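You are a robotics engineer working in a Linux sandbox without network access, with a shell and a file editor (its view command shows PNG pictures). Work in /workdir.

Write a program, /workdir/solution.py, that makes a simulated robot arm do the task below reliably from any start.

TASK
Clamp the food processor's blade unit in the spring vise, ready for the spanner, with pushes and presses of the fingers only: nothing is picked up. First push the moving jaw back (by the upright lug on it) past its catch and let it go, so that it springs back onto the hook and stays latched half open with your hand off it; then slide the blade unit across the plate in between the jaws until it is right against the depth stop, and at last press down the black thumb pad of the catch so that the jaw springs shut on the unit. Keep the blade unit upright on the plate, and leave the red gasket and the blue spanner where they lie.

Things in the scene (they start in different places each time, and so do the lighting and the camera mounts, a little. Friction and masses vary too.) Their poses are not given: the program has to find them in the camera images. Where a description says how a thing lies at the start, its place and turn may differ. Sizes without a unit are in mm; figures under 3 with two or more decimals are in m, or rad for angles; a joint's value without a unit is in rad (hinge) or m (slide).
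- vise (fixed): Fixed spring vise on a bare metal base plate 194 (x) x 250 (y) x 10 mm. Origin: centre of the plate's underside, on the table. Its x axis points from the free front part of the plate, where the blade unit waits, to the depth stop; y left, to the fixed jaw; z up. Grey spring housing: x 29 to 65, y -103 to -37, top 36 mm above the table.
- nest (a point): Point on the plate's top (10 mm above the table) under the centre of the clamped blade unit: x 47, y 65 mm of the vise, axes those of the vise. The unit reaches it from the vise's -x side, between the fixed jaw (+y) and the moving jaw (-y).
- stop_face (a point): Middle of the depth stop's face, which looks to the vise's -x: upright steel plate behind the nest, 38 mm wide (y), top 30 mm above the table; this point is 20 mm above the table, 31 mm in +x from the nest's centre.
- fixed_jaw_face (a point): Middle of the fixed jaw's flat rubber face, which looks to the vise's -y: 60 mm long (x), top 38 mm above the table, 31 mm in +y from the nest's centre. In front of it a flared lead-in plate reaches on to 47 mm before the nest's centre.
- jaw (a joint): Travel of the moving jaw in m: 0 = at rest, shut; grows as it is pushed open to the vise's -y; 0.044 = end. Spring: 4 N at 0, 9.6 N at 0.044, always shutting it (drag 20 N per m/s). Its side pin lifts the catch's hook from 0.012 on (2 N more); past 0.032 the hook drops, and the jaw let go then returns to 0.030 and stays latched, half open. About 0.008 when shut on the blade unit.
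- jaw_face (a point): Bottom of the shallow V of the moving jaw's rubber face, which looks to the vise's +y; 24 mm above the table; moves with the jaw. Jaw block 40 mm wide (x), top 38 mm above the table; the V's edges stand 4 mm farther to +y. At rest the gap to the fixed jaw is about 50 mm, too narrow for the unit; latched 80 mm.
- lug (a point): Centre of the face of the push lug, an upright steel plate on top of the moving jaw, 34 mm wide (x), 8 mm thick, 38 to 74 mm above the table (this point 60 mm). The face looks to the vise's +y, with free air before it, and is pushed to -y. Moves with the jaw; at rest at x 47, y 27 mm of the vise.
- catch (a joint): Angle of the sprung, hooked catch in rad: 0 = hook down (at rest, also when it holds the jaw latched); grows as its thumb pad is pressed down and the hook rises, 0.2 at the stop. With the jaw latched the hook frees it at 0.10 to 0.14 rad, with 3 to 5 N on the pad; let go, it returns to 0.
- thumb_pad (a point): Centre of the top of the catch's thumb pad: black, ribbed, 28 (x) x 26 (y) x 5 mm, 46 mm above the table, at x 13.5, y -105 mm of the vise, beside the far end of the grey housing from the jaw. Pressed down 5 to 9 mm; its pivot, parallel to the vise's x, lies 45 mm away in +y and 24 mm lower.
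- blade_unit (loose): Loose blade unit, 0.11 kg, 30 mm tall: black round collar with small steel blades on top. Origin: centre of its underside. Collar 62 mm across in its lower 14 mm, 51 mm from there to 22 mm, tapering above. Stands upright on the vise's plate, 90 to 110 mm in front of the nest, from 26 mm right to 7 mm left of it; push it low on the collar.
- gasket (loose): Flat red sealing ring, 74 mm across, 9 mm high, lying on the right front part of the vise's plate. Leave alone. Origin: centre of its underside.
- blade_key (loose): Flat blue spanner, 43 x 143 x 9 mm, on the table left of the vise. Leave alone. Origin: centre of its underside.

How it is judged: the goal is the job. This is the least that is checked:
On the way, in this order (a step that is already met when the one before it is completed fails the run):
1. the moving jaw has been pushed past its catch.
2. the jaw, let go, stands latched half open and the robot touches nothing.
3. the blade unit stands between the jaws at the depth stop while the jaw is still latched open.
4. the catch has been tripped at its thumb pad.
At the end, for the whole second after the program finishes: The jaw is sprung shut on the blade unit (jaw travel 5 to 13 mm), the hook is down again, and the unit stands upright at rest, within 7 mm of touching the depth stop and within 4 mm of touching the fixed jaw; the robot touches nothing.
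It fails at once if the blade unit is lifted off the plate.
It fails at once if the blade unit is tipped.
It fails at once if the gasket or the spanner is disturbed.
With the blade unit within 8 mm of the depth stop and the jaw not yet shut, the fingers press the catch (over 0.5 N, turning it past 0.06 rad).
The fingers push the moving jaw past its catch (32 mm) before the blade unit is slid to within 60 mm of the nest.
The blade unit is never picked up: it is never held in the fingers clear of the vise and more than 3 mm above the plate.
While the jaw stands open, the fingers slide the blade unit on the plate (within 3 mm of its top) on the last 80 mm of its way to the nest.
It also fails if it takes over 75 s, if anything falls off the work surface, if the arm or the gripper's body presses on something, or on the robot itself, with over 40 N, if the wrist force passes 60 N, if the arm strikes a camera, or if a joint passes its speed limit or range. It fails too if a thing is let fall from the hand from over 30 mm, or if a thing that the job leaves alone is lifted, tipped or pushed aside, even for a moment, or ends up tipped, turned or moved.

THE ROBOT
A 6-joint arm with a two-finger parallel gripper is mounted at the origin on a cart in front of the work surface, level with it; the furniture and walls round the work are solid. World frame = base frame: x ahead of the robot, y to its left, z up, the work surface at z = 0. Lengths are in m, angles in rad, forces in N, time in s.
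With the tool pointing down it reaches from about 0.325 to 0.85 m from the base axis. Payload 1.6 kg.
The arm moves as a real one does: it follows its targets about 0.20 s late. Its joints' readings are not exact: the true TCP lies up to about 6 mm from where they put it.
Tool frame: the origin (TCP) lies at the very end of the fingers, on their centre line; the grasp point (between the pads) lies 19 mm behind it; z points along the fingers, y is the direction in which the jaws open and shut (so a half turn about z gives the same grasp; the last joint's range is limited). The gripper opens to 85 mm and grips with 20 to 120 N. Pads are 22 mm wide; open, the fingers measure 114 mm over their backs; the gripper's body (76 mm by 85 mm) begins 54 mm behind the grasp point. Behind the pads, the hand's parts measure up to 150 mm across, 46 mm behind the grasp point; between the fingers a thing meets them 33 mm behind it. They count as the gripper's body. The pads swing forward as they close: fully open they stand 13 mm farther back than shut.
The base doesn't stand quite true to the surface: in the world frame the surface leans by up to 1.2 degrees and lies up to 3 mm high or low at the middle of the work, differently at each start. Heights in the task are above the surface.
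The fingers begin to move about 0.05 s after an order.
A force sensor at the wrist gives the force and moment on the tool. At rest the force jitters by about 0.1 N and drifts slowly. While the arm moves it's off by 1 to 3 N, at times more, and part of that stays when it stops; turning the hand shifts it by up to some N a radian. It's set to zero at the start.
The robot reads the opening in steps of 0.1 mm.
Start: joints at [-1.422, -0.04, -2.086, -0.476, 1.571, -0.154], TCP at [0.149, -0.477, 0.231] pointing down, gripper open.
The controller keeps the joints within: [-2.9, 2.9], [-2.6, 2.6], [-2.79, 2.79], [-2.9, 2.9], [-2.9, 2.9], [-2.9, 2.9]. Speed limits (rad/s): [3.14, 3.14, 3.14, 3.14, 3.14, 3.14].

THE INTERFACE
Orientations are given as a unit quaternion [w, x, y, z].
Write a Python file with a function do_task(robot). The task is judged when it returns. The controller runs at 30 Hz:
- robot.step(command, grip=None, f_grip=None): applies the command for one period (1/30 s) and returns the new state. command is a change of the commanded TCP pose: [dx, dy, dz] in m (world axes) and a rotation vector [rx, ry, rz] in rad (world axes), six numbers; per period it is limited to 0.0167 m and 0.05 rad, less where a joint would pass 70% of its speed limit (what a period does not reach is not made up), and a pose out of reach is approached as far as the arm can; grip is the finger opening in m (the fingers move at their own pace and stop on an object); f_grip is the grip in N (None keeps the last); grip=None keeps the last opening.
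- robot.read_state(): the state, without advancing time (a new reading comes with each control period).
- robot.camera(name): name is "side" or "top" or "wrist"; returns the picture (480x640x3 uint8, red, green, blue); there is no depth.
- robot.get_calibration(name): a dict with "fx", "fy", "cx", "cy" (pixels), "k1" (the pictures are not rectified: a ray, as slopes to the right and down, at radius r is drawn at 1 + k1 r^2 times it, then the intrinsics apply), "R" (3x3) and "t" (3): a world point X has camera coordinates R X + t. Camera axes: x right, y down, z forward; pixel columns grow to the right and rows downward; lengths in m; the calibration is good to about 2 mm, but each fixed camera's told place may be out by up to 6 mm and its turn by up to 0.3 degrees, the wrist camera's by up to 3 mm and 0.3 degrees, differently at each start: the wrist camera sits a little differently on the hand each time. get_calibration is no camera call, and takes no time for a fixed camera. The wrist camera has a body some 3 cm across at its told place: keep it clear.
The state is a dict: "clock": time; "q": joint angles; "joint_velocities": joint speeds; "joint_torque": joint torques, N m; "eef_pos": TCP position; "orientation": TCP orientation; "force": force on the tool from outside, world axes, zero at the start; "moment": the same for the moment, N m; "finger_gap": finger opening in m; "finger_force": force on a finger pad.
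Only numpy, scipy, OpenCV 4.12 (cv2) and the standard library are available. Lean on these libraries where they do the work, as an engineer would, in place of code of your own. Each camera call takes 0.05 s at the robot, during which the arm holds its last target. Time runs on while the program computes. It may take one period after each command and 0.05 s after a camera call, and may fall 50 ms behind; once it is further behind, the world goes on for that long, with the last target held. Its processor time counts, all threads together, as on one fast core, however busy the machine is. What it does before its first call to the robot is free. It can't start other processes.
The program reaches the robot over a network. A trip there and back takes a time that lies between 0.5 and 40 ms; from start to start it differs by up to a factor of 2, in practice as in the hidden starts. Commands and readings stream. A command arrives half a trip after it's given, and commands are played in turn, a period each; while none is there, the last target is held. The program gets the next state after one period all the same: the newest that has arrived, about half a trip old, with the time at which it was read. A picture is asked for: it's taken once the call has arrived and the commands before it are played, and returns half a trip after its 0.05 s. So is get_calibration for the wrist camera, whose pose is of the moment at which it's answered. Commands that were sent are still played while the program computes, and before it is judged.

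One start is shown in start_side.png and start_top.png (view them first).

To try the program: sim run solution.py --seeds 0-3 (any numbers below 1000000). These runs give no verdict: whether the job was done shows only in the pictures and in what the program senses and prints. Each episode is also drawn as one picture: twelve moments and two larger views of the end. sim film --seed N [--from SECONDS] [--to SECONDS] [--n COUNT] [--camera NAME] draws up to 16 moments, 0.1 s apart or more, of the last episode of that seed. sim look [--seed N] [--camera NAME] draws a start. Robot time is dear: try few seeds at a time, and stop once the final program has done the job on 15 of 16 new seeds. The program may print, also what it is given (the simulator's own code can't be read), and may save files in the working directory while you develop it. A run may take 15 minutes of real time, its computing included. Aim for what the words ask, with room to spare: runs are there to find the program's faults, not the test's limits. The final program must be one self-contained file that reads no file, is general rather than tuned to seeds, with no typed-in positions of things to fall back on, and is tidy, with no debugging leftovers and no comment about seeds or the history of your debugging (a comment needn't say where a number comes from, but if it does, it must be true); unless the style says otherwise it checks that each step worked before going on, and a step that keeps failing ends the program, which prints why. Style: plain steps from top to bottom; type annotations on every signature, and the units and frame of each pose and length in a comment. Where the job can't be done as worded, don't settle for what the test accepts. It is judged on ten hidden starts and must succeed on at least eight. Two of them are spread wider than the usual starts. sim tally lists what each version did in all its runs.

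View /workdir/start_side.png

View /workdir/start_top.png

```bash
cd /workdir; ls -la; sim --help; sim run --help; sim look --help; sim film --help; nproc; python3 -c "import cv2,scipy,numpy;print(cv2.__version__,scipy.__version__,numpy.__version__)"; python3 -c "import matplotlib"
```

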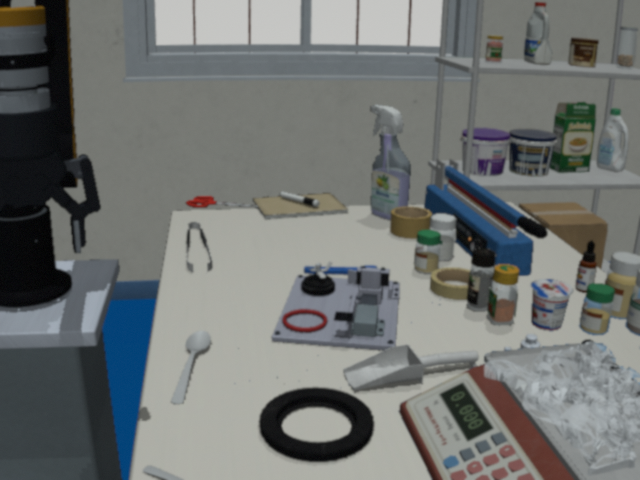

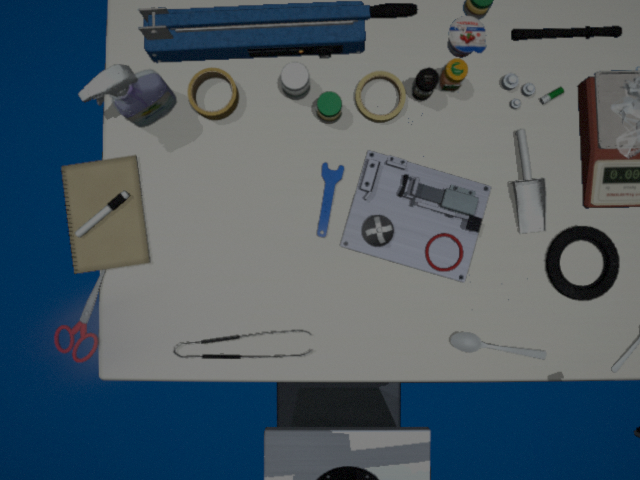

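```text
total 756
drwxr-xr-x  3 agent agent   4096 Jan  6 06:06 .
drwxr-xr-x 23 root  root    4096 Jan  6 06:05 ..
drwxr-xr-x  2 agent agent   4096 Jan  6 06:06 pics
-rw-r--r--  1 agent agent 359116 Jan  1  1970 start_side.png
-rw-r--r--  1 agent agent 399113 Jan  1  1970 start_top.png
usage: sim [-h] {run,look,film,tally} ...

positional arguments:
  {run,look,film,tally}

options:
  -h, --help            show this help message and exit
usage: sim run [-h] [--seeds SEEDS] [--film] program

positional arguments:
  program

options:
  -h, --help     show this help message and exit
  --seeds SEEDS
  --film
usage: sim look [-h] [--seed SEED] [--camera CAMERA]

options:
  -h, --help       show this help message and exit
  --seed SEED
  --camera CAMERA
usage: sim film [-h] [--seed SEED] [--from START] [--to STOP] [--n N]
                [--camera CAMERA]

options:
  -h, --help       show this help message and exit
  --seed SEED
  --from START
  --to STOP
  --n N
  --camera CAMERA
4
4.12.0 1.16.1 2.3.5
Traceback (most recent call last):
  File "<string>", line 1, in <module>
    import matplotlib
ModuleNotFoundError: No module named 'matplotlib'
```

```bash
cd /workdir; for s in 0 1 2 3 4 5; do sim look --seed $s --camera top; done; sim look --seed 0 --camera wrist; sim look --seed 0; ls pics; sim tally
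```

```text
picture: /workdir/pics/look_1.png
picture: /workdir/pics/look_2.png
picture: /workdir/pics/look_3.png
picture: /workdir/pics/look_4.png
picture: /workdir/pics/look_5.png
picture: /workdir/pics/look_6.png
picture: /workdir/pics/look_7.png
picture: /workdir/pics/look_8.png
look_1.png
look_2.png
look_3.png
look_4.png
look_5.png
look_6.png
look_7.png
look_8.png
no runs yet
```

```bash
cd /workdir; python3 -c "
import cv2,numpy as np
I=[cv2.imread(f'pics/look_{i}.png') for i in range(1,9)]
print([i.shape for i in I])
cv2.imwrite('m.png',np.vstack([np.hstack(I[0:3]),np.hstack(I[3:6])]))
a=cv2.imread('start_top.png')[130:300,300:510];b=cv2.imread('start_side.png')[240:360,250:430]
cv2.imwrite('z.png',np.vstack([cv2.resize(a,(1050,850),interpolation=cv2.INTER_CUBIC),cv2.resize(b,(1050,700),interpolation=cv2.INTER_CUBIC)]))
"
```

View /workdir/m.png

View /workdir/z.png

View /workdir/pics/look_7.png

```text
[(480, 640, 3), (480, 640, 3), (480, 640, 3), (480, 640, 3), (480, 640, 3), (480, 640, 3), (480, 640, 3), (480, 640, 3)]
```

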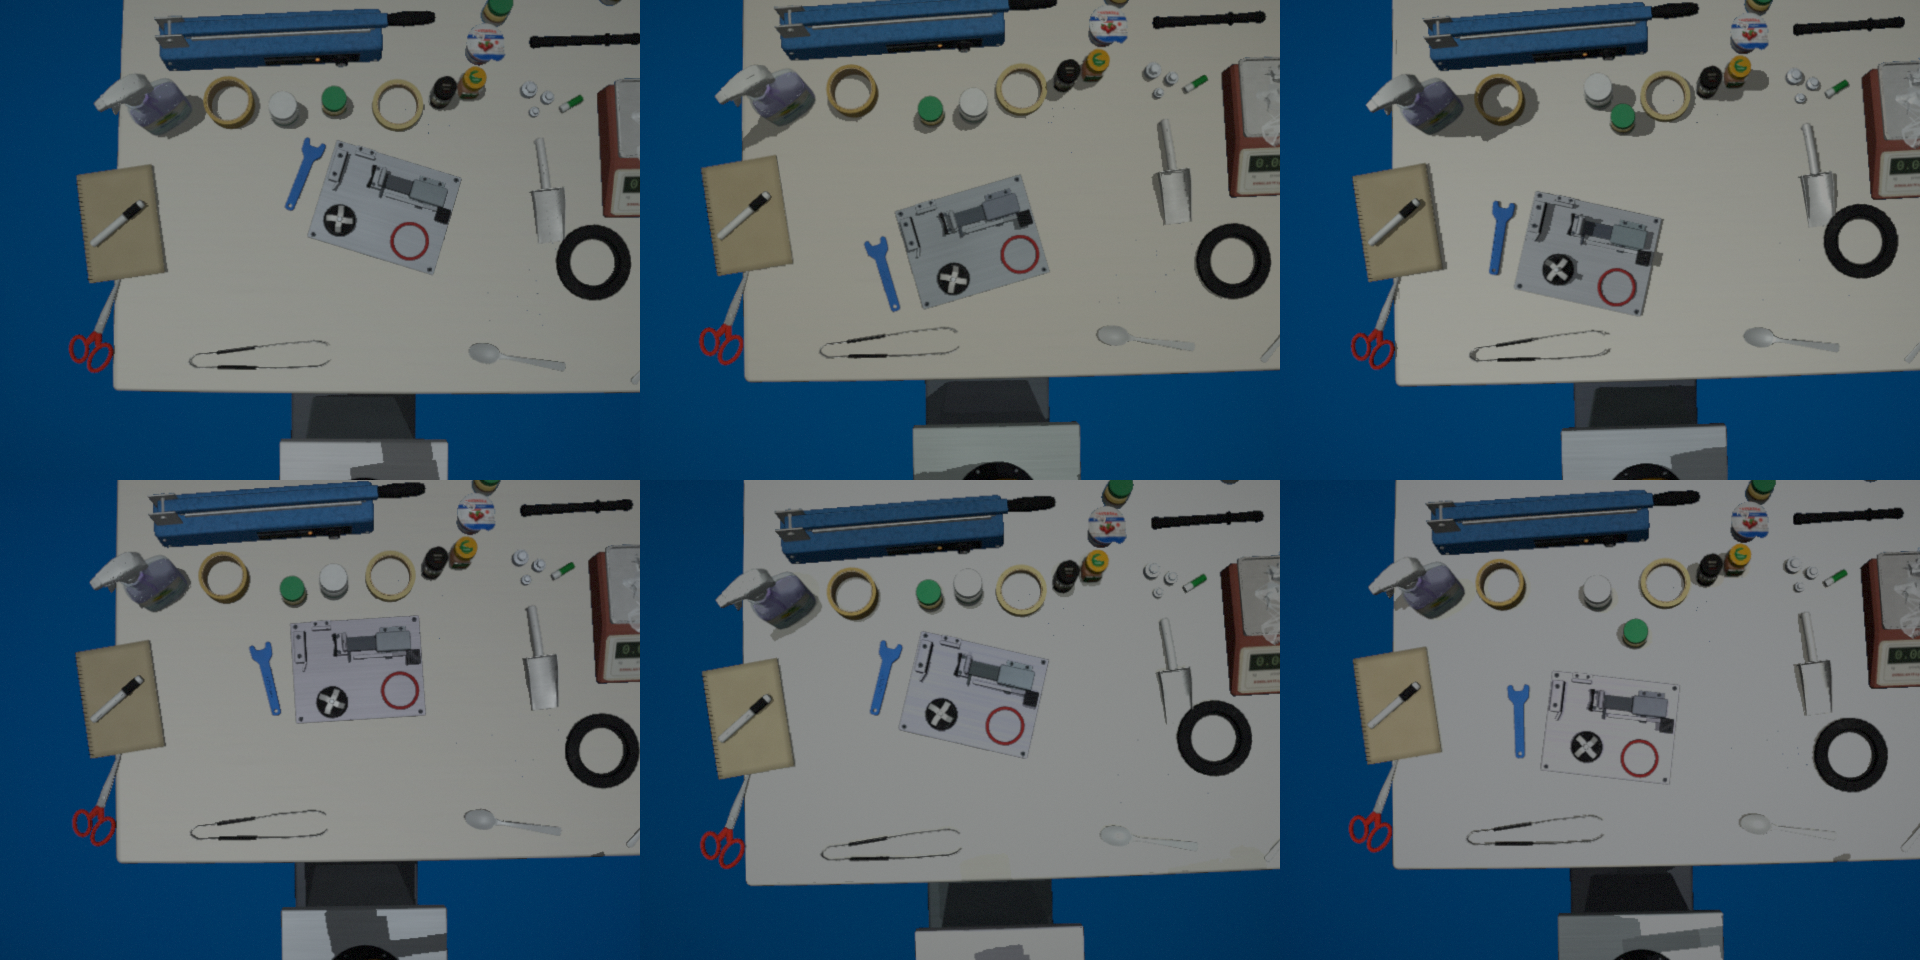

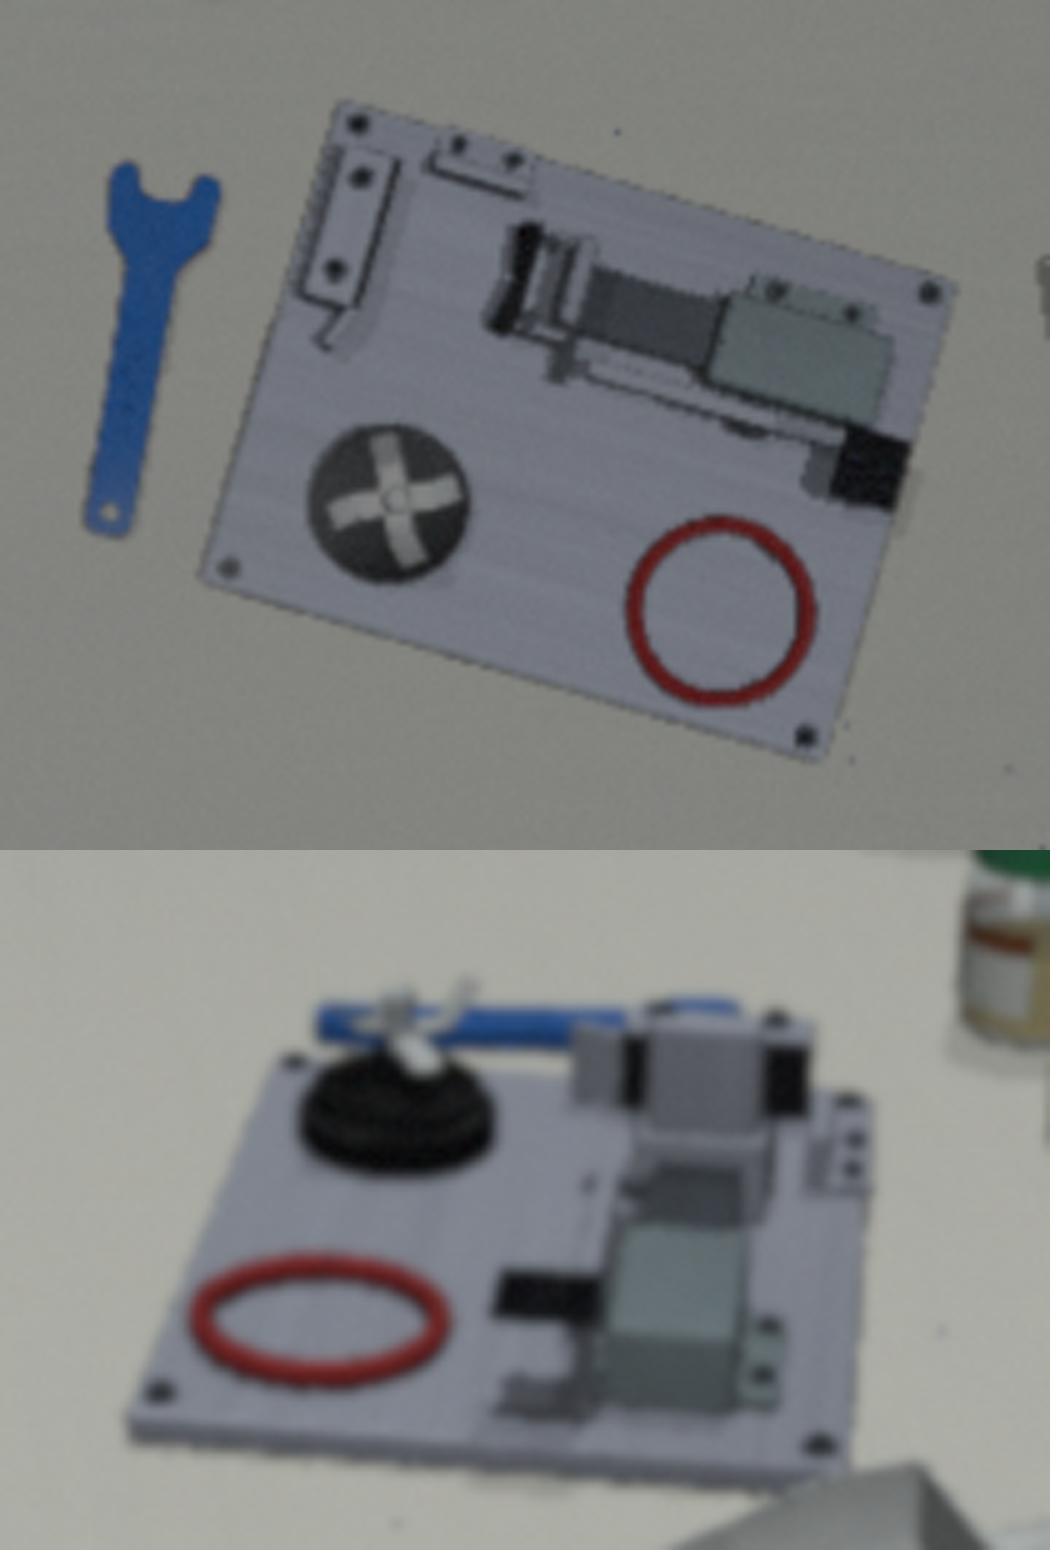

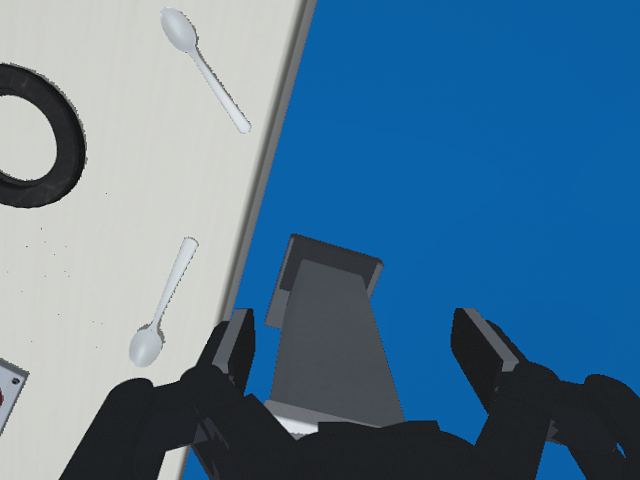

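```bash
cd /workdir; mkdir -p d; cat > p0.py <<'E'
import numpy as np, pickle, cv2
def do_task(robot):
    np.set_printoptions(precision=4,suppress=True)
    s=robot.read_state(); print(s)
    out={'s':s}
    for n in ('top','side','wrist'):
        c=robot.get_calibration(n); print(n,c, 'pos',-np.array(c['R']).T@np.array(c['t']))
        out[n]=(c,robot.camera(n))
    pickle.dump(out,open('d/p0.pkl','wb'))
E
sim run p0.py --seeds 0; ls d
```

```text
seed 0: ran (1.58 s)
  peaks (forces smoothed over 0.04 s; joint_speed as a share of its limit): {'wrist_N': 0.02, 'joint_speed': 0.0}
  printed:
    {'clock': 0.0, 'q': array([-1.4207, -0.0398, -2.0887, -0.4734,  1.571 , -0.1538]), 'joint_velocities': array([ 0.0011, -0.0007, -0.002 , -0.0005, -0.0017, -0.0001]), 'joint_torque': array([ -0.072 , -19.5495,  16.64  ,  -4.286 ,  -0.0022,   0.0016]), 'eef_pos': array([ 0.1495, -0.4757,  0.2296]), 'orientation': array([-0.0017,  0.806 , -0.5919, -0.0016]), 'force': array([0., 0., 0.]), 'moment': array([-0.    , -0.0007,  0.0004]), 'finger_force': 0.0, 'finger_gap': 0.08538699999999999}
    top {'fx': 723.1471089353737, 'fy': 723.1471089353737, 'cx': 334.8074610264744, 'cy': 223.27608564357507, 'k1': -0.0985477674874013, 'R': array([[ 0.0027, -1.    , -0.0096],
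           [-0.9982, -0.0021, -0.0593],
           [ 0.0593,  0.0097, -0.9982]]), 't': array([0.0564, 0.5663, 1.3501])} pos [0.4851 0.0445 1.3818]
    side {'fx': 687.8991361029142, 'fy': 687.8991361029142, 'cx': 320.9534827990709, 'cy': 244.12038263550235, 'k1': -0.18162298223358522, 'R': array([[ 0.983 , -0.1818, -0.0246],
           [-0.0804, -0.3061, -0.9486],
           [ 0.1649,  0.9345, -0.3155]]), 't': array([-0.5289,  0.1215,  1.2122])} pos [ 0.3298 -1.1917  0.4847]
    wrist {'fx': 345.03250877456156, 'fy': 345.03250877456156, 'cx': 318.8428074725959, 'cy': 236.9471571778248, 'k1': -0.028758037511014828, 'R': array([[-0.9545, -0.2982, -0.0013],
           [-0.2825,  0.9027,  0.3245],
           [-0.0956,  0.3101, -0.9459]]), 't': array([0.0147, 0.4294, 0.5406])} pos [ 0.187  -0.5509  0.372 ]
1 run
p0.pkl
```

```bash
cd /workdir; cat > p1.py <<'E'
import numpy as np, pickle, cv2
from scipy.spatial.transform import Rotation as Rot
def do_task(robot):
    np.set_printoptions(precision=4,suppress=True)
    s=robot.read_state()
    shots=[];log=[]
    def shot(n):
        shots.append((n,robot.get_calibration(n),robot.camera(n),robot.read_state()))
    shot('top');shot('side')
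    P=[s['eef_pos'].copy(),Rot.from_quat(s['orientation'],scalar_first=True)]
    def down(yaw): return Rot.from_euler('z',yaw)*Rot.from_euler('x',np.pi)
    def move(p,R,v=0.3,grip=None):
        p=np.array(p);d=p-P[0];r=(R*P[1].inv()).as_rotvec()
        n=int(max(np.linalg.norm(d)/v,np.linalg.norm(r)/0.8,0.3)*30*1.5)
        u=np.linspace(0,1,n+1);u=u*u*(3-2*u)
        for k in np.diff(u): log.append(robot.step(np.r_[d*k,r*k],grip))
        P[0]=p;P[1]=R
        for k in range(18): log.append(robot.step(np.zeros(6)))
        s=log[-1];print(s['clock'],s['eef_pos']-p,(Rot.from_quat(s['orientation'],scalar_first=True)*R.inv()).as_rotvec(),s['force'],s['q'],s['finger_gap'])
    c=np.array([0.565,-0.045,0]);yaw=-0.3
    V=Rot.from_euler('z',yaw)
    move([0.42,-0.25,0.23],down(-0.6),grip=0.0)
    move(c+V.apply([-0.04,0,0.16]),down(yaw));shot('wrist');shot('side')
    move(c+V.apply([-0.07,0,0.12]),down(yaw));shot('wrist')
    move(c+V.apply([-0.0,0.06,0.10]),down(yaw));shot('wrist');shot('side')
    move(c+V.apply([-0.0,-0.07,0.10]),down(yaw));shot('wrist');shot('side')
    move(c+V.apply([-0.12,0.05,0.10]),down(yaw),grip=0.025);shot('wrist');shot('side')
    move(c+V.apply([0,0.03,0.14]),down(yaw+1.57),grip=0.0);shot('wrist');shot('side')
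    pickle.dump((shots,log),open('d/p1.pkl','wb'))
E
python3 - <<'E'
import pickle,numpy as np
o=pickle.load(open('/workdir/d/p0.pkl','rb'));c=o['top'][0]
for uv in [(338,141),(461,178),(432,273),(308,236)]:
    d=c['R'].T@np.array([(uv[0]-c['cx'])/c['fx'],(uv[1]-c['cy'])/c['fy'],1]);p=-c['R'].T@c['t'];print(p+d*(0.01-p[2])/d[2])
E
```

```text
[0.72431546 0.05214207 0.01      ]
[ 0.6534888  -0.18226296  0.01      ]
[ 0.47284002 -0.12615329  0.01      ]
[0.54229369 0.10867487 0.01      ]
```

```bash
cd /workdir; sed -i 's/0.565,-0.045,0/0.598,-0.037,0/' p1.py; sim run p1.py --seeds 0; python3 - <<'E'
import pickle,numpy as np,cv2
S,L=pickle.load(open('/workdir/d/p1.pkl','rb'))
W=[s[2][...,::-1] for s in S if s[0]=='wrist']
cv2.imwrite('m.png',np.vstack([np.hstack(W[:3]),np.hstack(W[3:6])]))
cv2.imwrite('z.png',cv2.resize(W[0],None,fx=2.5,fy=2.5,interpolation=cv2.INTER_CUBIC))
E
```

View /workdir/m.png

View /workdir/z.png

```text
seed 0: ran (15.18 s)
  peaks (forces smoothed over 0.04 s; joint_speed as a share of its limit): {'wrist_N': 2.09, 'joint_speed': 0.26}
  printed:
    2.4833 [-0.0005 -0.0016  0.0016] [-0.003  -0.0034 -0.0015] [-5.3761 -0.7191 -0.3021] [-0.6975 -0.0726 -2.1189 -0.48    1.5707 -0.096 ] 0.0
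    4.45 [-0.0005 -0.0018  0.0017] [-0.002  -0.0042 -0.0016] [-6.9268 -1.9611 -0.3118] [-0.1849  0.2337 -2.025  -0.6924  1.5696  0.1167] 0.0
    5.6833 [-0.0001 -0.0017  0.002 ] [-0.0023 -0.0045 -0.0012] [-6.7538 -2.015   0.1399] [-0.1779  0.2545 -2.1576 -0.8462  1.5693  0.1234] 0.0
    6.8667 [-0.0007 -0.0017  0.0017] [-0.0019 -0.0043 -0.0013] [-7.1153 -1.9491  0.01  ] [-0.094   0.4751 -1.8998 -0.8085  1.5693  0.2073] 0.0
    8.3 [0.0001 0.0004 0.0016] [-0.0007 -0.0044  0.0012] [-6.6763 -2.2206  0.0413] [-0.3085  0.4175 -1.997  -0.8481  1.5715 -0.0097] 0.0
    9.9333 [-0.0002 -0.0019  0.0017] [-0.002  -0.0041 -0.0014] [-7.1239 -2.1971 -0.1016] [-0.0642  0.2403 -2.2713 -0.945   1.5691  0.2371] 0.025029
    13.6667 [-0.0004 -0.0016  0.0017] [ 0.004  -0.0022 -0.0014] [ -7.2149 -13.1005  -0.102 ] [-0.1445  0.3778 -1.8944 -0.703   1.5751 -1.4131] 0.0
seed 0 drawn, picture: /workdir/pics/film_2_0.png
1 run
```

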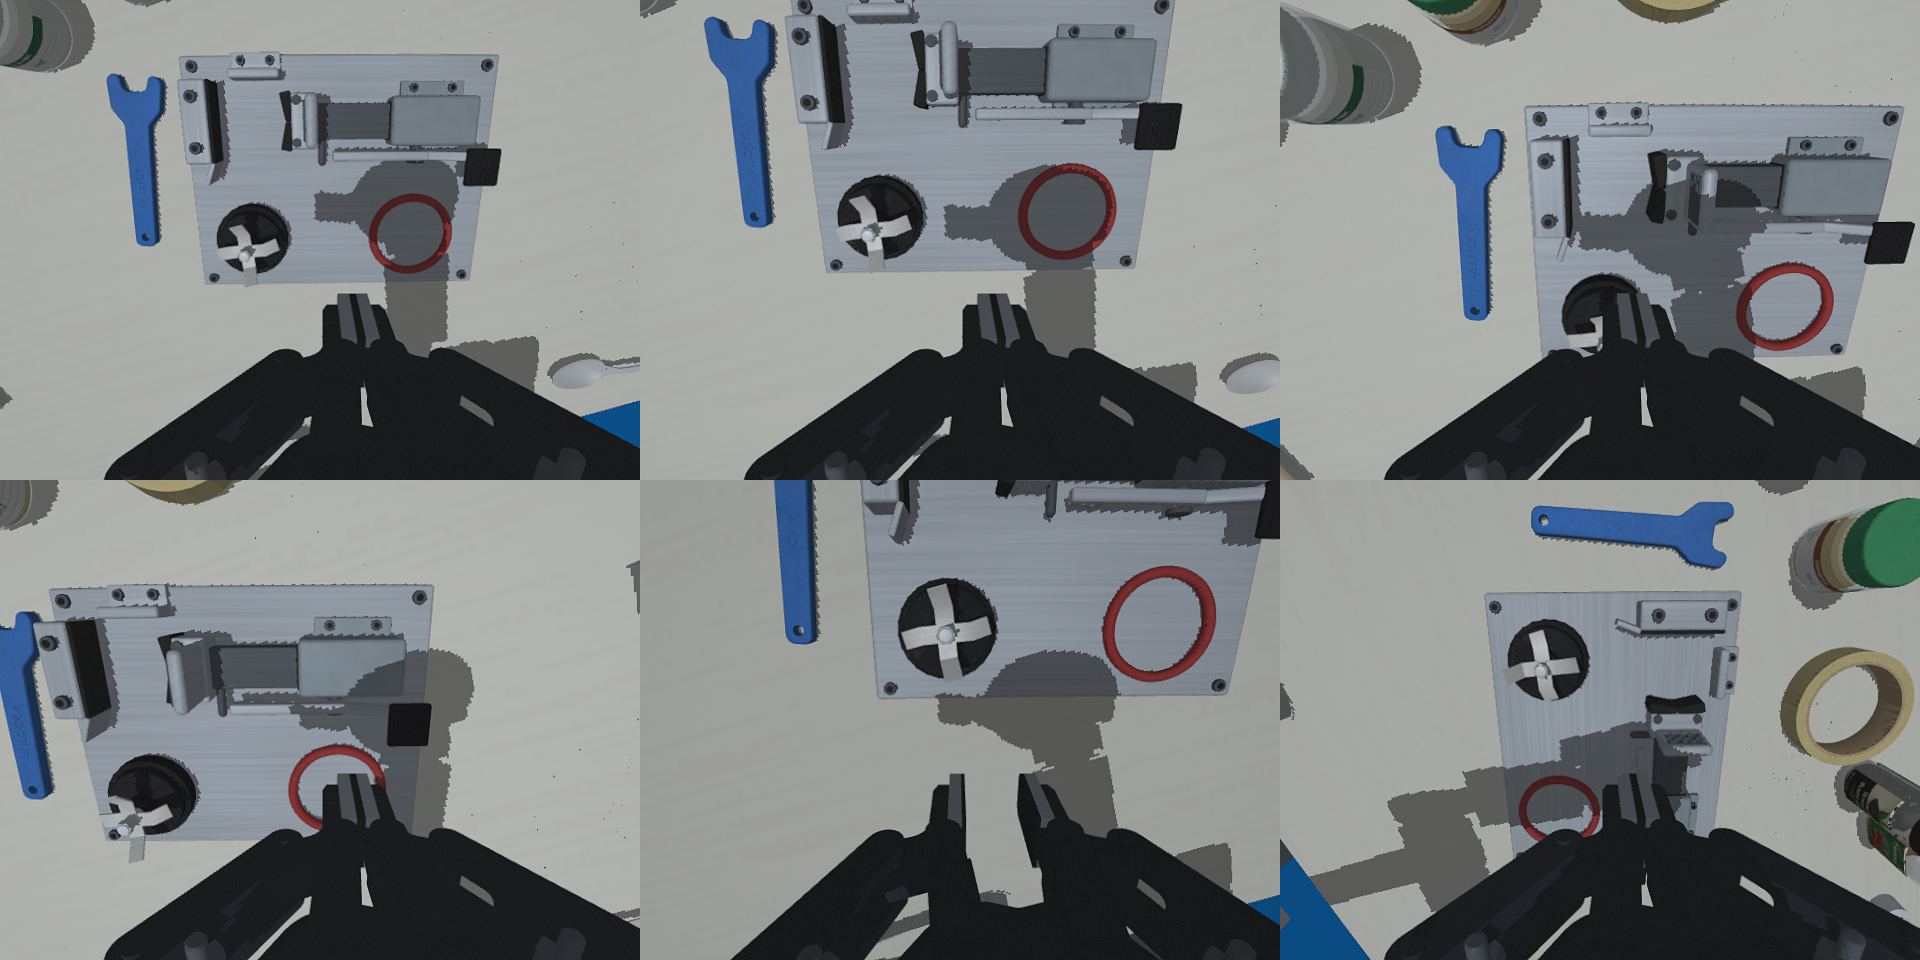

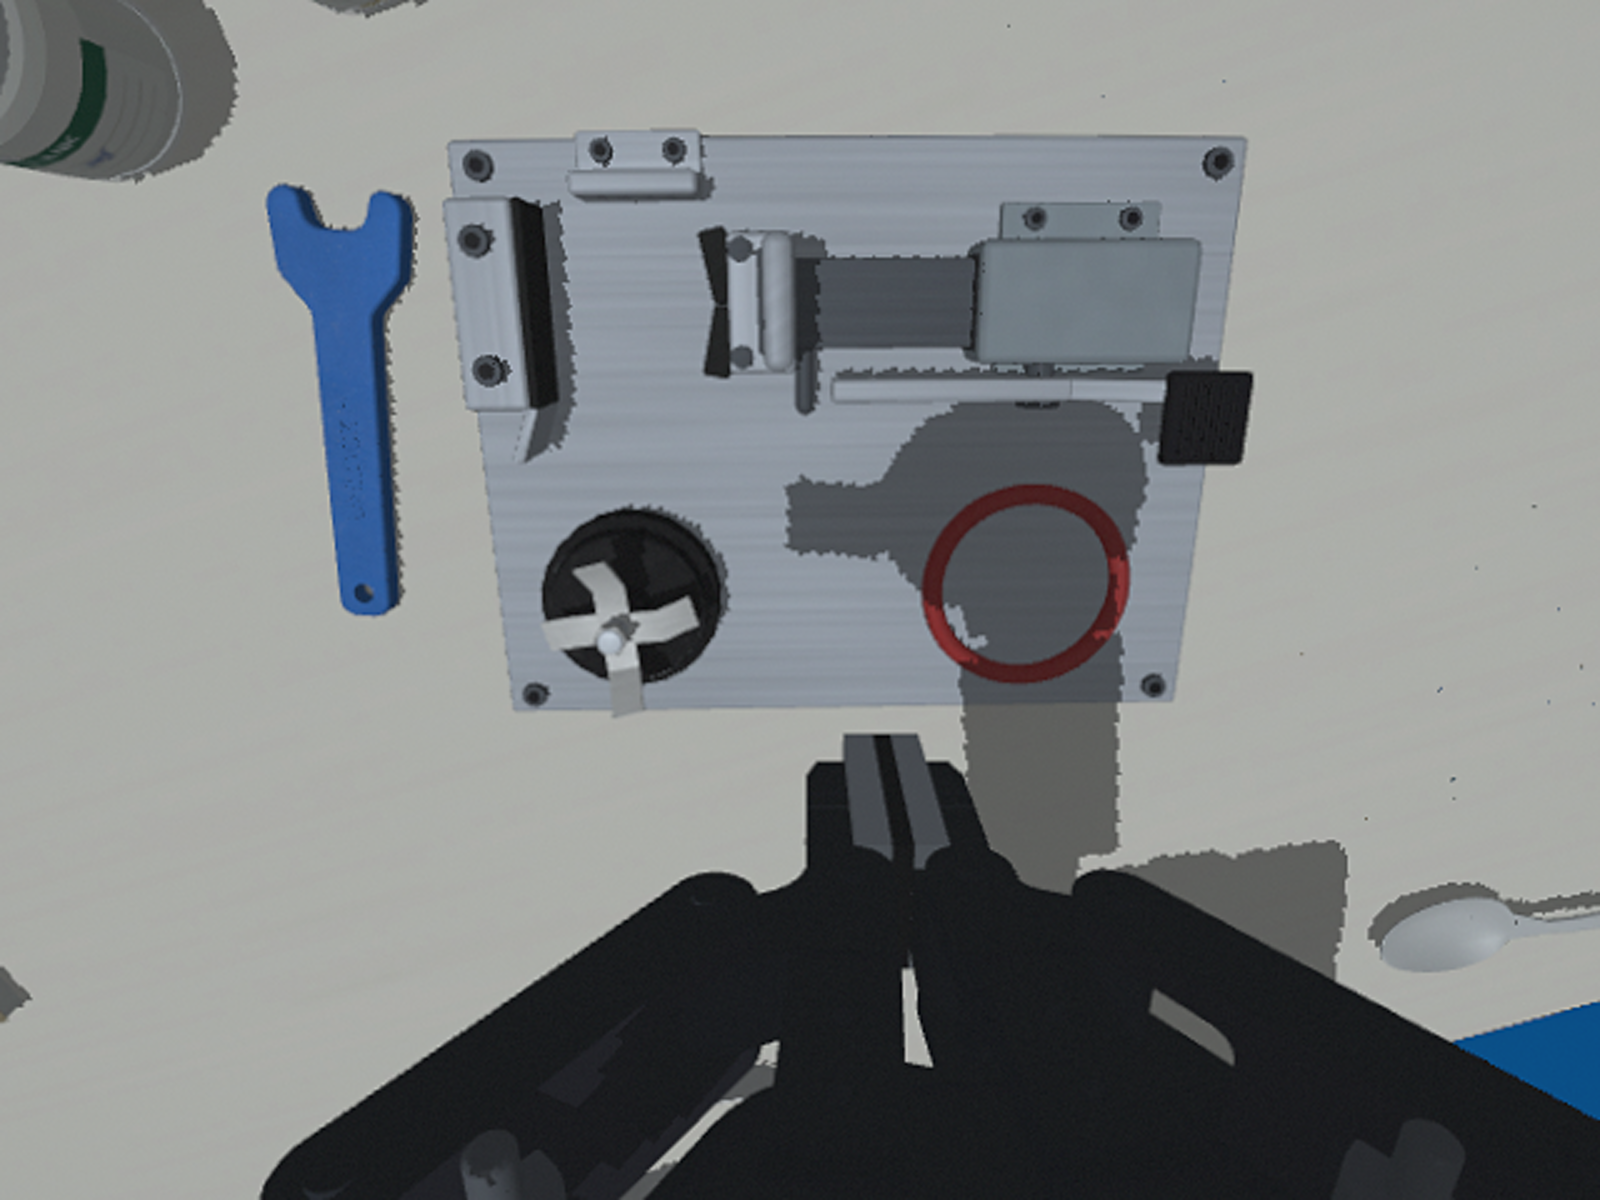

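```bash
cd /workdir; cat > tri.py <<'E'
import pickle,numpy as np,cv2
from scipy.optimize import least_squares
from scipy.spatial.transform import Rotation as Rot
np.set_printoptions(precision=2,suppress=True)
S,L=pickle.load(open('/workdir/d/p1.pkl','rb'))
W=[s for s in S if s[0]=='wrist']
def proj(c,X):
    p=X@c['R'].T+c['t'];x=p[...,:2]/p[...,2:];x=x*(1+c['k1']*(x**2).sum(-1,keepdims=True));return x*[c['fx'],c['fy']]+[c['cx'],c['cy']]
obs={'FL':{0:(191,66),2:(1539,119),3:(63,601),5:(1733,605)},
'FR':{0:(487,64),2:(1891,118),3:(419,597)},
'NL':{0:(214,277),1:(835,265),4:(890,688),5:(1495,607)},
'NR':{0:(461,274),1:(1126,261),2:(1836,349),4:(1219,686)},
'J1':{0:(189,96),1:(800,36),2:(1545,161),3:(49,643),5:(1711,614)},
'J2':{0:(195,148),1:(808,102),2:(1549,221),3:(61,703),5:(1658,615)},
'S1':{0:(240,60),2:(1601,113),3:(118,595),5:(1731,657)},
'S2':{0:(269,60),2:(1636,113),3:(153,594),5:(1729,686)},
'H1':{0:(414,87),1:(1074,31),2:(1806,145),3:(330,625)},
'H2':{0:(452,87),1:(1120,31),2:(1851,145),3:(377,625)},
'M1':{0:(296,99),1:(931,41),2:(1674,165),5:(1695,718)},
'M2':{0:(296,142),1:(932,98),2:(1672,215),5:(1658,719)},
'cFL':{0:(179,56.5),2:(1525,106),3:(50,590),5:(1741,591)},
'cFR':{0:(498,55),2:(1903,106),3:(433,585)},
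'cNL':{0:(205.5,284),1:(826,272),4:(878,698),5:(1485,594)},
'cNR':{0:(469,280),1:(1134,268),4:(1228,694)},
}
P={}
for k,o in obs.items():
    uv={}
    for i,(u,v) in o.items():
        u%=640;v%=480
        if k[0]!='c':
            g=cv2.cvtColor(W[i][2],cv2.COLOR_RGB2GRAY).astype(np.float32)
            g=cv2.GaussianBlur(g,(0,0),3)
            w=g[v-3:v+4,u-3:u+4];w=cv2.resize(w,None,fx=9,fy=9,interpolation=cv2.INTER_CUBIC);a,b=np.unravel_index(w.argmin(),w.shape)
            u,v=u-3+(b-4)/9,v-3+(a-4)/9
        uv[i]=(u,v)
    r=least_squares(lambda X:np.concatenate([proj(W[i][1],X)-uv[i] for i in uv]),[0.6,0,0.01]);P[k]=r.x;print(k,r.x*1e3,r.fun)
A=np.array([[97,125,10],[97,-125,10],[-97,125,10],[-97,-125,10]])/1e3
B=np.array([P[k] for k in('cFL','cFR','cNL','cNR')])
R,_=Rot.align_vectors(B-B.mean(0),A-A.mean(0));t=B.mean(0)-R.apply(A.mean(0));print(R.as_rotvec()*57.3,t*1e3)
for k in P:print(k,R.inv().apply(P[k]-t)*1e3)
for s in W:
    c=s[1];T=Rot.from_quat(s[3]['orientation'],scalar_first=True)
    print(T.inv().apply(-c['R'].T@c['t']-s[3]['eef_pos'])*1e3, proj(c,s[3]['eef_pos']+T.apply([[0.011,-0.007,0],[0.011,0,0],[0.011,0.007,0]])).ravel())
cv2.imwrite('z.png',np.hstack([cv2.resize(s[2][...,::-1][100:380,230:480],None,fx=2.5,fy=2.5,interpolation=cv2.INTER_CUBIC) for s in S if s[0]=='side' for _ in [0]][2:5]))
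for l in L[::6]: print(round(l['clock'],2),l['eef_pos']*1e3,l['force'])
E
python3 tri.py
```

View /workdir/z.png

```text
FL [710.67  41.88  17.55] [ 0.34 -0.82  0.3  -0.2  -0.85 -0.4  -1.78  0.04]
FR [ 644.18 -177.03   11.14] [ 0.5  -0.21 -0.21  0.55 -0.22 -0.37]
NL [542.19  92.98  19.03] [ 0.04 -0.21 -0.26 -0.43  0.41 -1.46 -2.1  -0.04]
NR [ 474.16 -125.29   11.77] [ 0.35  0.02 -0.05 -0.16 -0.37  0.21  0.09 -0.07]
J1 [686.2   42.88  46.25] [-0.25 -0.45  0.24 -1.16  0.12  0.33 -0.33 -0.22 -1.92 -0.04]
J2 [652.12  52.92  46.41] [-0.16 -0.43  0.33 -1.16  0.23  0.39 -0.56 -0.47 -1.97  0.  ]
S1 [702.39   4.1   20.1 ] [ 0.16 -0.68  0.61 -0.05 -0.9  -0.73 -1.97 -0.09]
S2 [696.03 -16.77  19.45] [ 0.27 -0.81  0.4  -0.12 -0.84 -0.5  -1.94  0.02]
H1 [ 644.64 -116.68   16.53] [ 0.43 -0.11  0.07 -0.07 -0.26  0.52 -0.17 -0.36]
H2 [ 636.02 -145.54   16.19] [ 0.33 -0.12  0.11  0.02 -0.19  0.41 -0.2  -0.33]
M1 [662.26 -25.92  42.09] [ 0.75 -0.6   0.1  -1.17 -2.07  0.51 -1.48  1.68]
M2 [633.9  -16.91  43.83] [ 1.26 -0.69 -0.14 -1.7  -1.95  0.89 -1.74  1.25]
cFL [720.36  48.92  12.96] [ 0.61 -0.71  0.09  0.53 -1.02 -1.36 -1.98  0.17]
cFR [ 648.55 -188.1     7.27] [ 0.39 -0.2  -0.17  0.56 -0.16 -0.39]
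cNL [538.23 103.44  17.69] [-0.14 -0.58 -0.25 -0.44  0.4  -1.68 -2.57  0.16]
cNR [ 465.51 -131.07   11.92] [-0.2   0.09  0.27 -0.01 -0.09 -0.06]
[  1.53   1.2  -17.02] [592.99 -41.41   2.47]
FL [ 87.79 114.42  14.59]
FR [  88.36 -114.45   13.51]
NL [-88.25 113.97  11.76]
NR [ -89.32 -114.76    9.78]
J1 [ 63.39 108.88  42.84]
J2 [ 27.87 108.5   42.14]
S1 [90.85 75.94 18.11]
S2 [90.89 54.12 17.97]
H1 [ 71.03 -56.5   17.13]
H2 [ 71.23 -86.62  17.49]
M1 [60.72 36.   40.3 ]
M2 [30.93 36.35 41.31]
cFL [ 95.1  123.88   9.95]
cFR [  95.87 -123.84   10.05]
cNL [-95.07 122.77  10.05]
cNR [ -95.91 -122.82    9.95]
[  82.38  -13.34 -142.8 ] [333.   284.69 348.26 284.67 363.51 284.65]
[  82.46  -13.44 -142.88] [333.18 284.8  348.43 284.78 363.67 284.76]
[  82.3   -13.35 -142.82] [332.99 284.53 348.25 284.51 363.5  284.49]
[  82.37  -13.86 -142.76] [333.96 284.7  349.23 284.68 364.48 284.66]
[  82.47  -13.35 -142.8 ] [333.02 284.89 348.28 284.87 363.53 284.84]
[  82.4   -13.44 -142.78] [333.2  284.72 348.46 284.7  363.71 284.68]
0.18 [ 149.47 -475.66  229.63] [0.06 0.07 0.01]
0.38 [ 149.71 -475.56  230.5 ] [-0.44 -0.23  0.52]
0.58 [ 161.73 -466.08  231.16] [-2.56 -0.09 -0.97]
0.78 [ 189.26 -444.53  231.74] [-2.77 -0.27  0.23]
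0.98 [ 227.34 -413.62  231.96] [-3.05 -1.07 -1.61]
1.18 [ 271.7  -377.14  232.03] [-1.94 -0.75  0.08]
1.38 [ 318.23 -337.48  231.86] [-2.28  1.85  0.81]
1.58 [ 359.2  -301.24  231.01] [-4.25  0.98  0.56]
1.78 [ 392.36 -272.71  231.14] [-6.27  0.49 -0.74]
1.98 [ 412.4  -255.9   231.38] [-4.63 -0.58  0.02]
2.18 [ 418.32 -251.96  231.54] [-5.44 -0.43 -0.43]
2.38 [ 419.33 -251.63  231.6 ] [-5.34 -0.74 -0.44]
2.58 [ 419.54 -251.6   231.63] [-5.26 -0.69 -0.3 ]
2.78 [ 422.41 -248.8   231.33] [-4.26 -1.04 -1.1 ]
2.98 [ 436.59 -226.31  224.23] [-5.56 -2.51  0.51]
3.18 [ 460.45 -189.02  212.58] [-5.98 -2.06 -0.64]
3.38 [ 488.22 -142.26  196.56] [-6.6  -1.94 -1.1 ]
3.58 [517.51 -94.07 182.19] [-6.49 -1.71 -0.28]
3.78 [540.97 -55.12 170.12] [-6.39 -2.15  1.  ]
3.98 [554.63 -32.86 163.4 ] [-7.36 -1.4   0.34]
4.18 [558.53 -27.7  161.95] [-6.82 -2.42 -0.17]
4.38 [559.26 -27.02 161.76] [-7.11 -2.04 -0.26]
4.78 [559.56 -26.8  161.79] [-7.25 -2.29 -0.5 ]
4.98 [553.41 -24.76 152.69] [-5.71 -2.31  0.8 ]
5.18 [538.67 -20.18 131.87] [-7.44 -3.59 -1.16]
5.38 [532.51 -18.34 123.76] [-7.08 -1.79 -0.23]
5.58 [531.23 -18.01 122.22] [-7.01 -2.12  0.03]
5.9 [530.85 -17.89 121.73] [-6.89 -2.44  0.33]
6.1 [543.62 -13.67 118.28] [-7.31 -1.75  0.81]
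6.3 [583.79   2.75 109.4 ] [-7.97 -3.92  0.04]
6.5 [608.42  15.95 102.84] [-7.62 -2.11 -0.59]
6.7 [614.06  18.3  101.83] [-6.49 -2.    0.17]
7.1 [615.32  18.72 101.7 ] [-7.15 -1.82 -0.09]
7.3 [614.51  15.49 101.16] [-6.78 -1.13 -0.52]
7.5 [604.63 -17.43 100.87] [-7.25 -1.08  0.3 ]
7.7 [589.62 -68.02 100.97] [-7.33 -1.32 -1.21]
7.9 [579.51 -99.31 101.13] [-7.11 -1.75  0.53]
8.1 [ 577.36 -104.54  101.5 ] [-6.83 -1.89  0.15]
8.3 [ 577.39 -103.46  101.62] [-6.68 -2.22  0.04]
8.7 [ 576.05 -104.41  101.71] [-6.64 -2.76  0.18]
8.9 [564.94 -85.4  101.73] [-6.49 -3.73 -0.45]
9.1 [542.92 -41.15 101.88] [-7.98 -2.99 -0.04]
9.3 [518.22   8.8  101.92] [-7.56 -2.36 -0.98]
9.5 [502.61  37.05 101.84] [-7.75 -1.42  0.13]
9.7 [498.67  43.33 101.74] [-6.97 -2.15 -0.09]
9.9 [497.95  44.32 101.68] [-7.11 -2.16 -0.13]
10.3 [497.79  44.64 101.67] [-6.92 -2.43  0.08]
10.5 [498.18  44.59 101.98] [-7.   -2.45  0.35]
10.7 [502.11  43.01 103.99] [-6.53 -2.95  0.76]
10.9 [507.7   40.09 106.02] [-7.12 -3.49 -0.29]
11.1 [515.17  36.23 108.78] [-8.28 -4.63 -0.63]
11.3 [524.14  31.64 112.06] [-9.54 -5.46  0.41]
11.5 [534.22  26.62 115.78] [-9.15 -5.98 -2.47]
11.7 [544.96  21.22 119.74] [-9.87 -7.73  0.54]
11.9 [555.96  15.71 123.79] [-8.72 -8.69 -0.16]
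12.1 [566.84  10.27 127.82] [-9.11 -9.17 -0.77]
12.3 [577.13   5.1  131.61] [ -9.23 -10.02  -0.52]
12.5 [586.44   0.42 135.04] [ -8.7  -10.15  -0.38]
12.7 [594.4   -3.56 137.99] [ -8.28 -13.19  -0.05]
12.9 [600.52  -6.68 140.25] [ -7.68 -12.63  -0.5 ]
13.1 [604.5   -8.63 141.6 ] [ -6.9  -12.43  -0.26]
13.3 [606.06  -9.6  141.75] [ -6.89 -13.31  -0.45]
13.5 [606.38  -9.86 141.66] [ -7.35 -13.08  -0.12]
```

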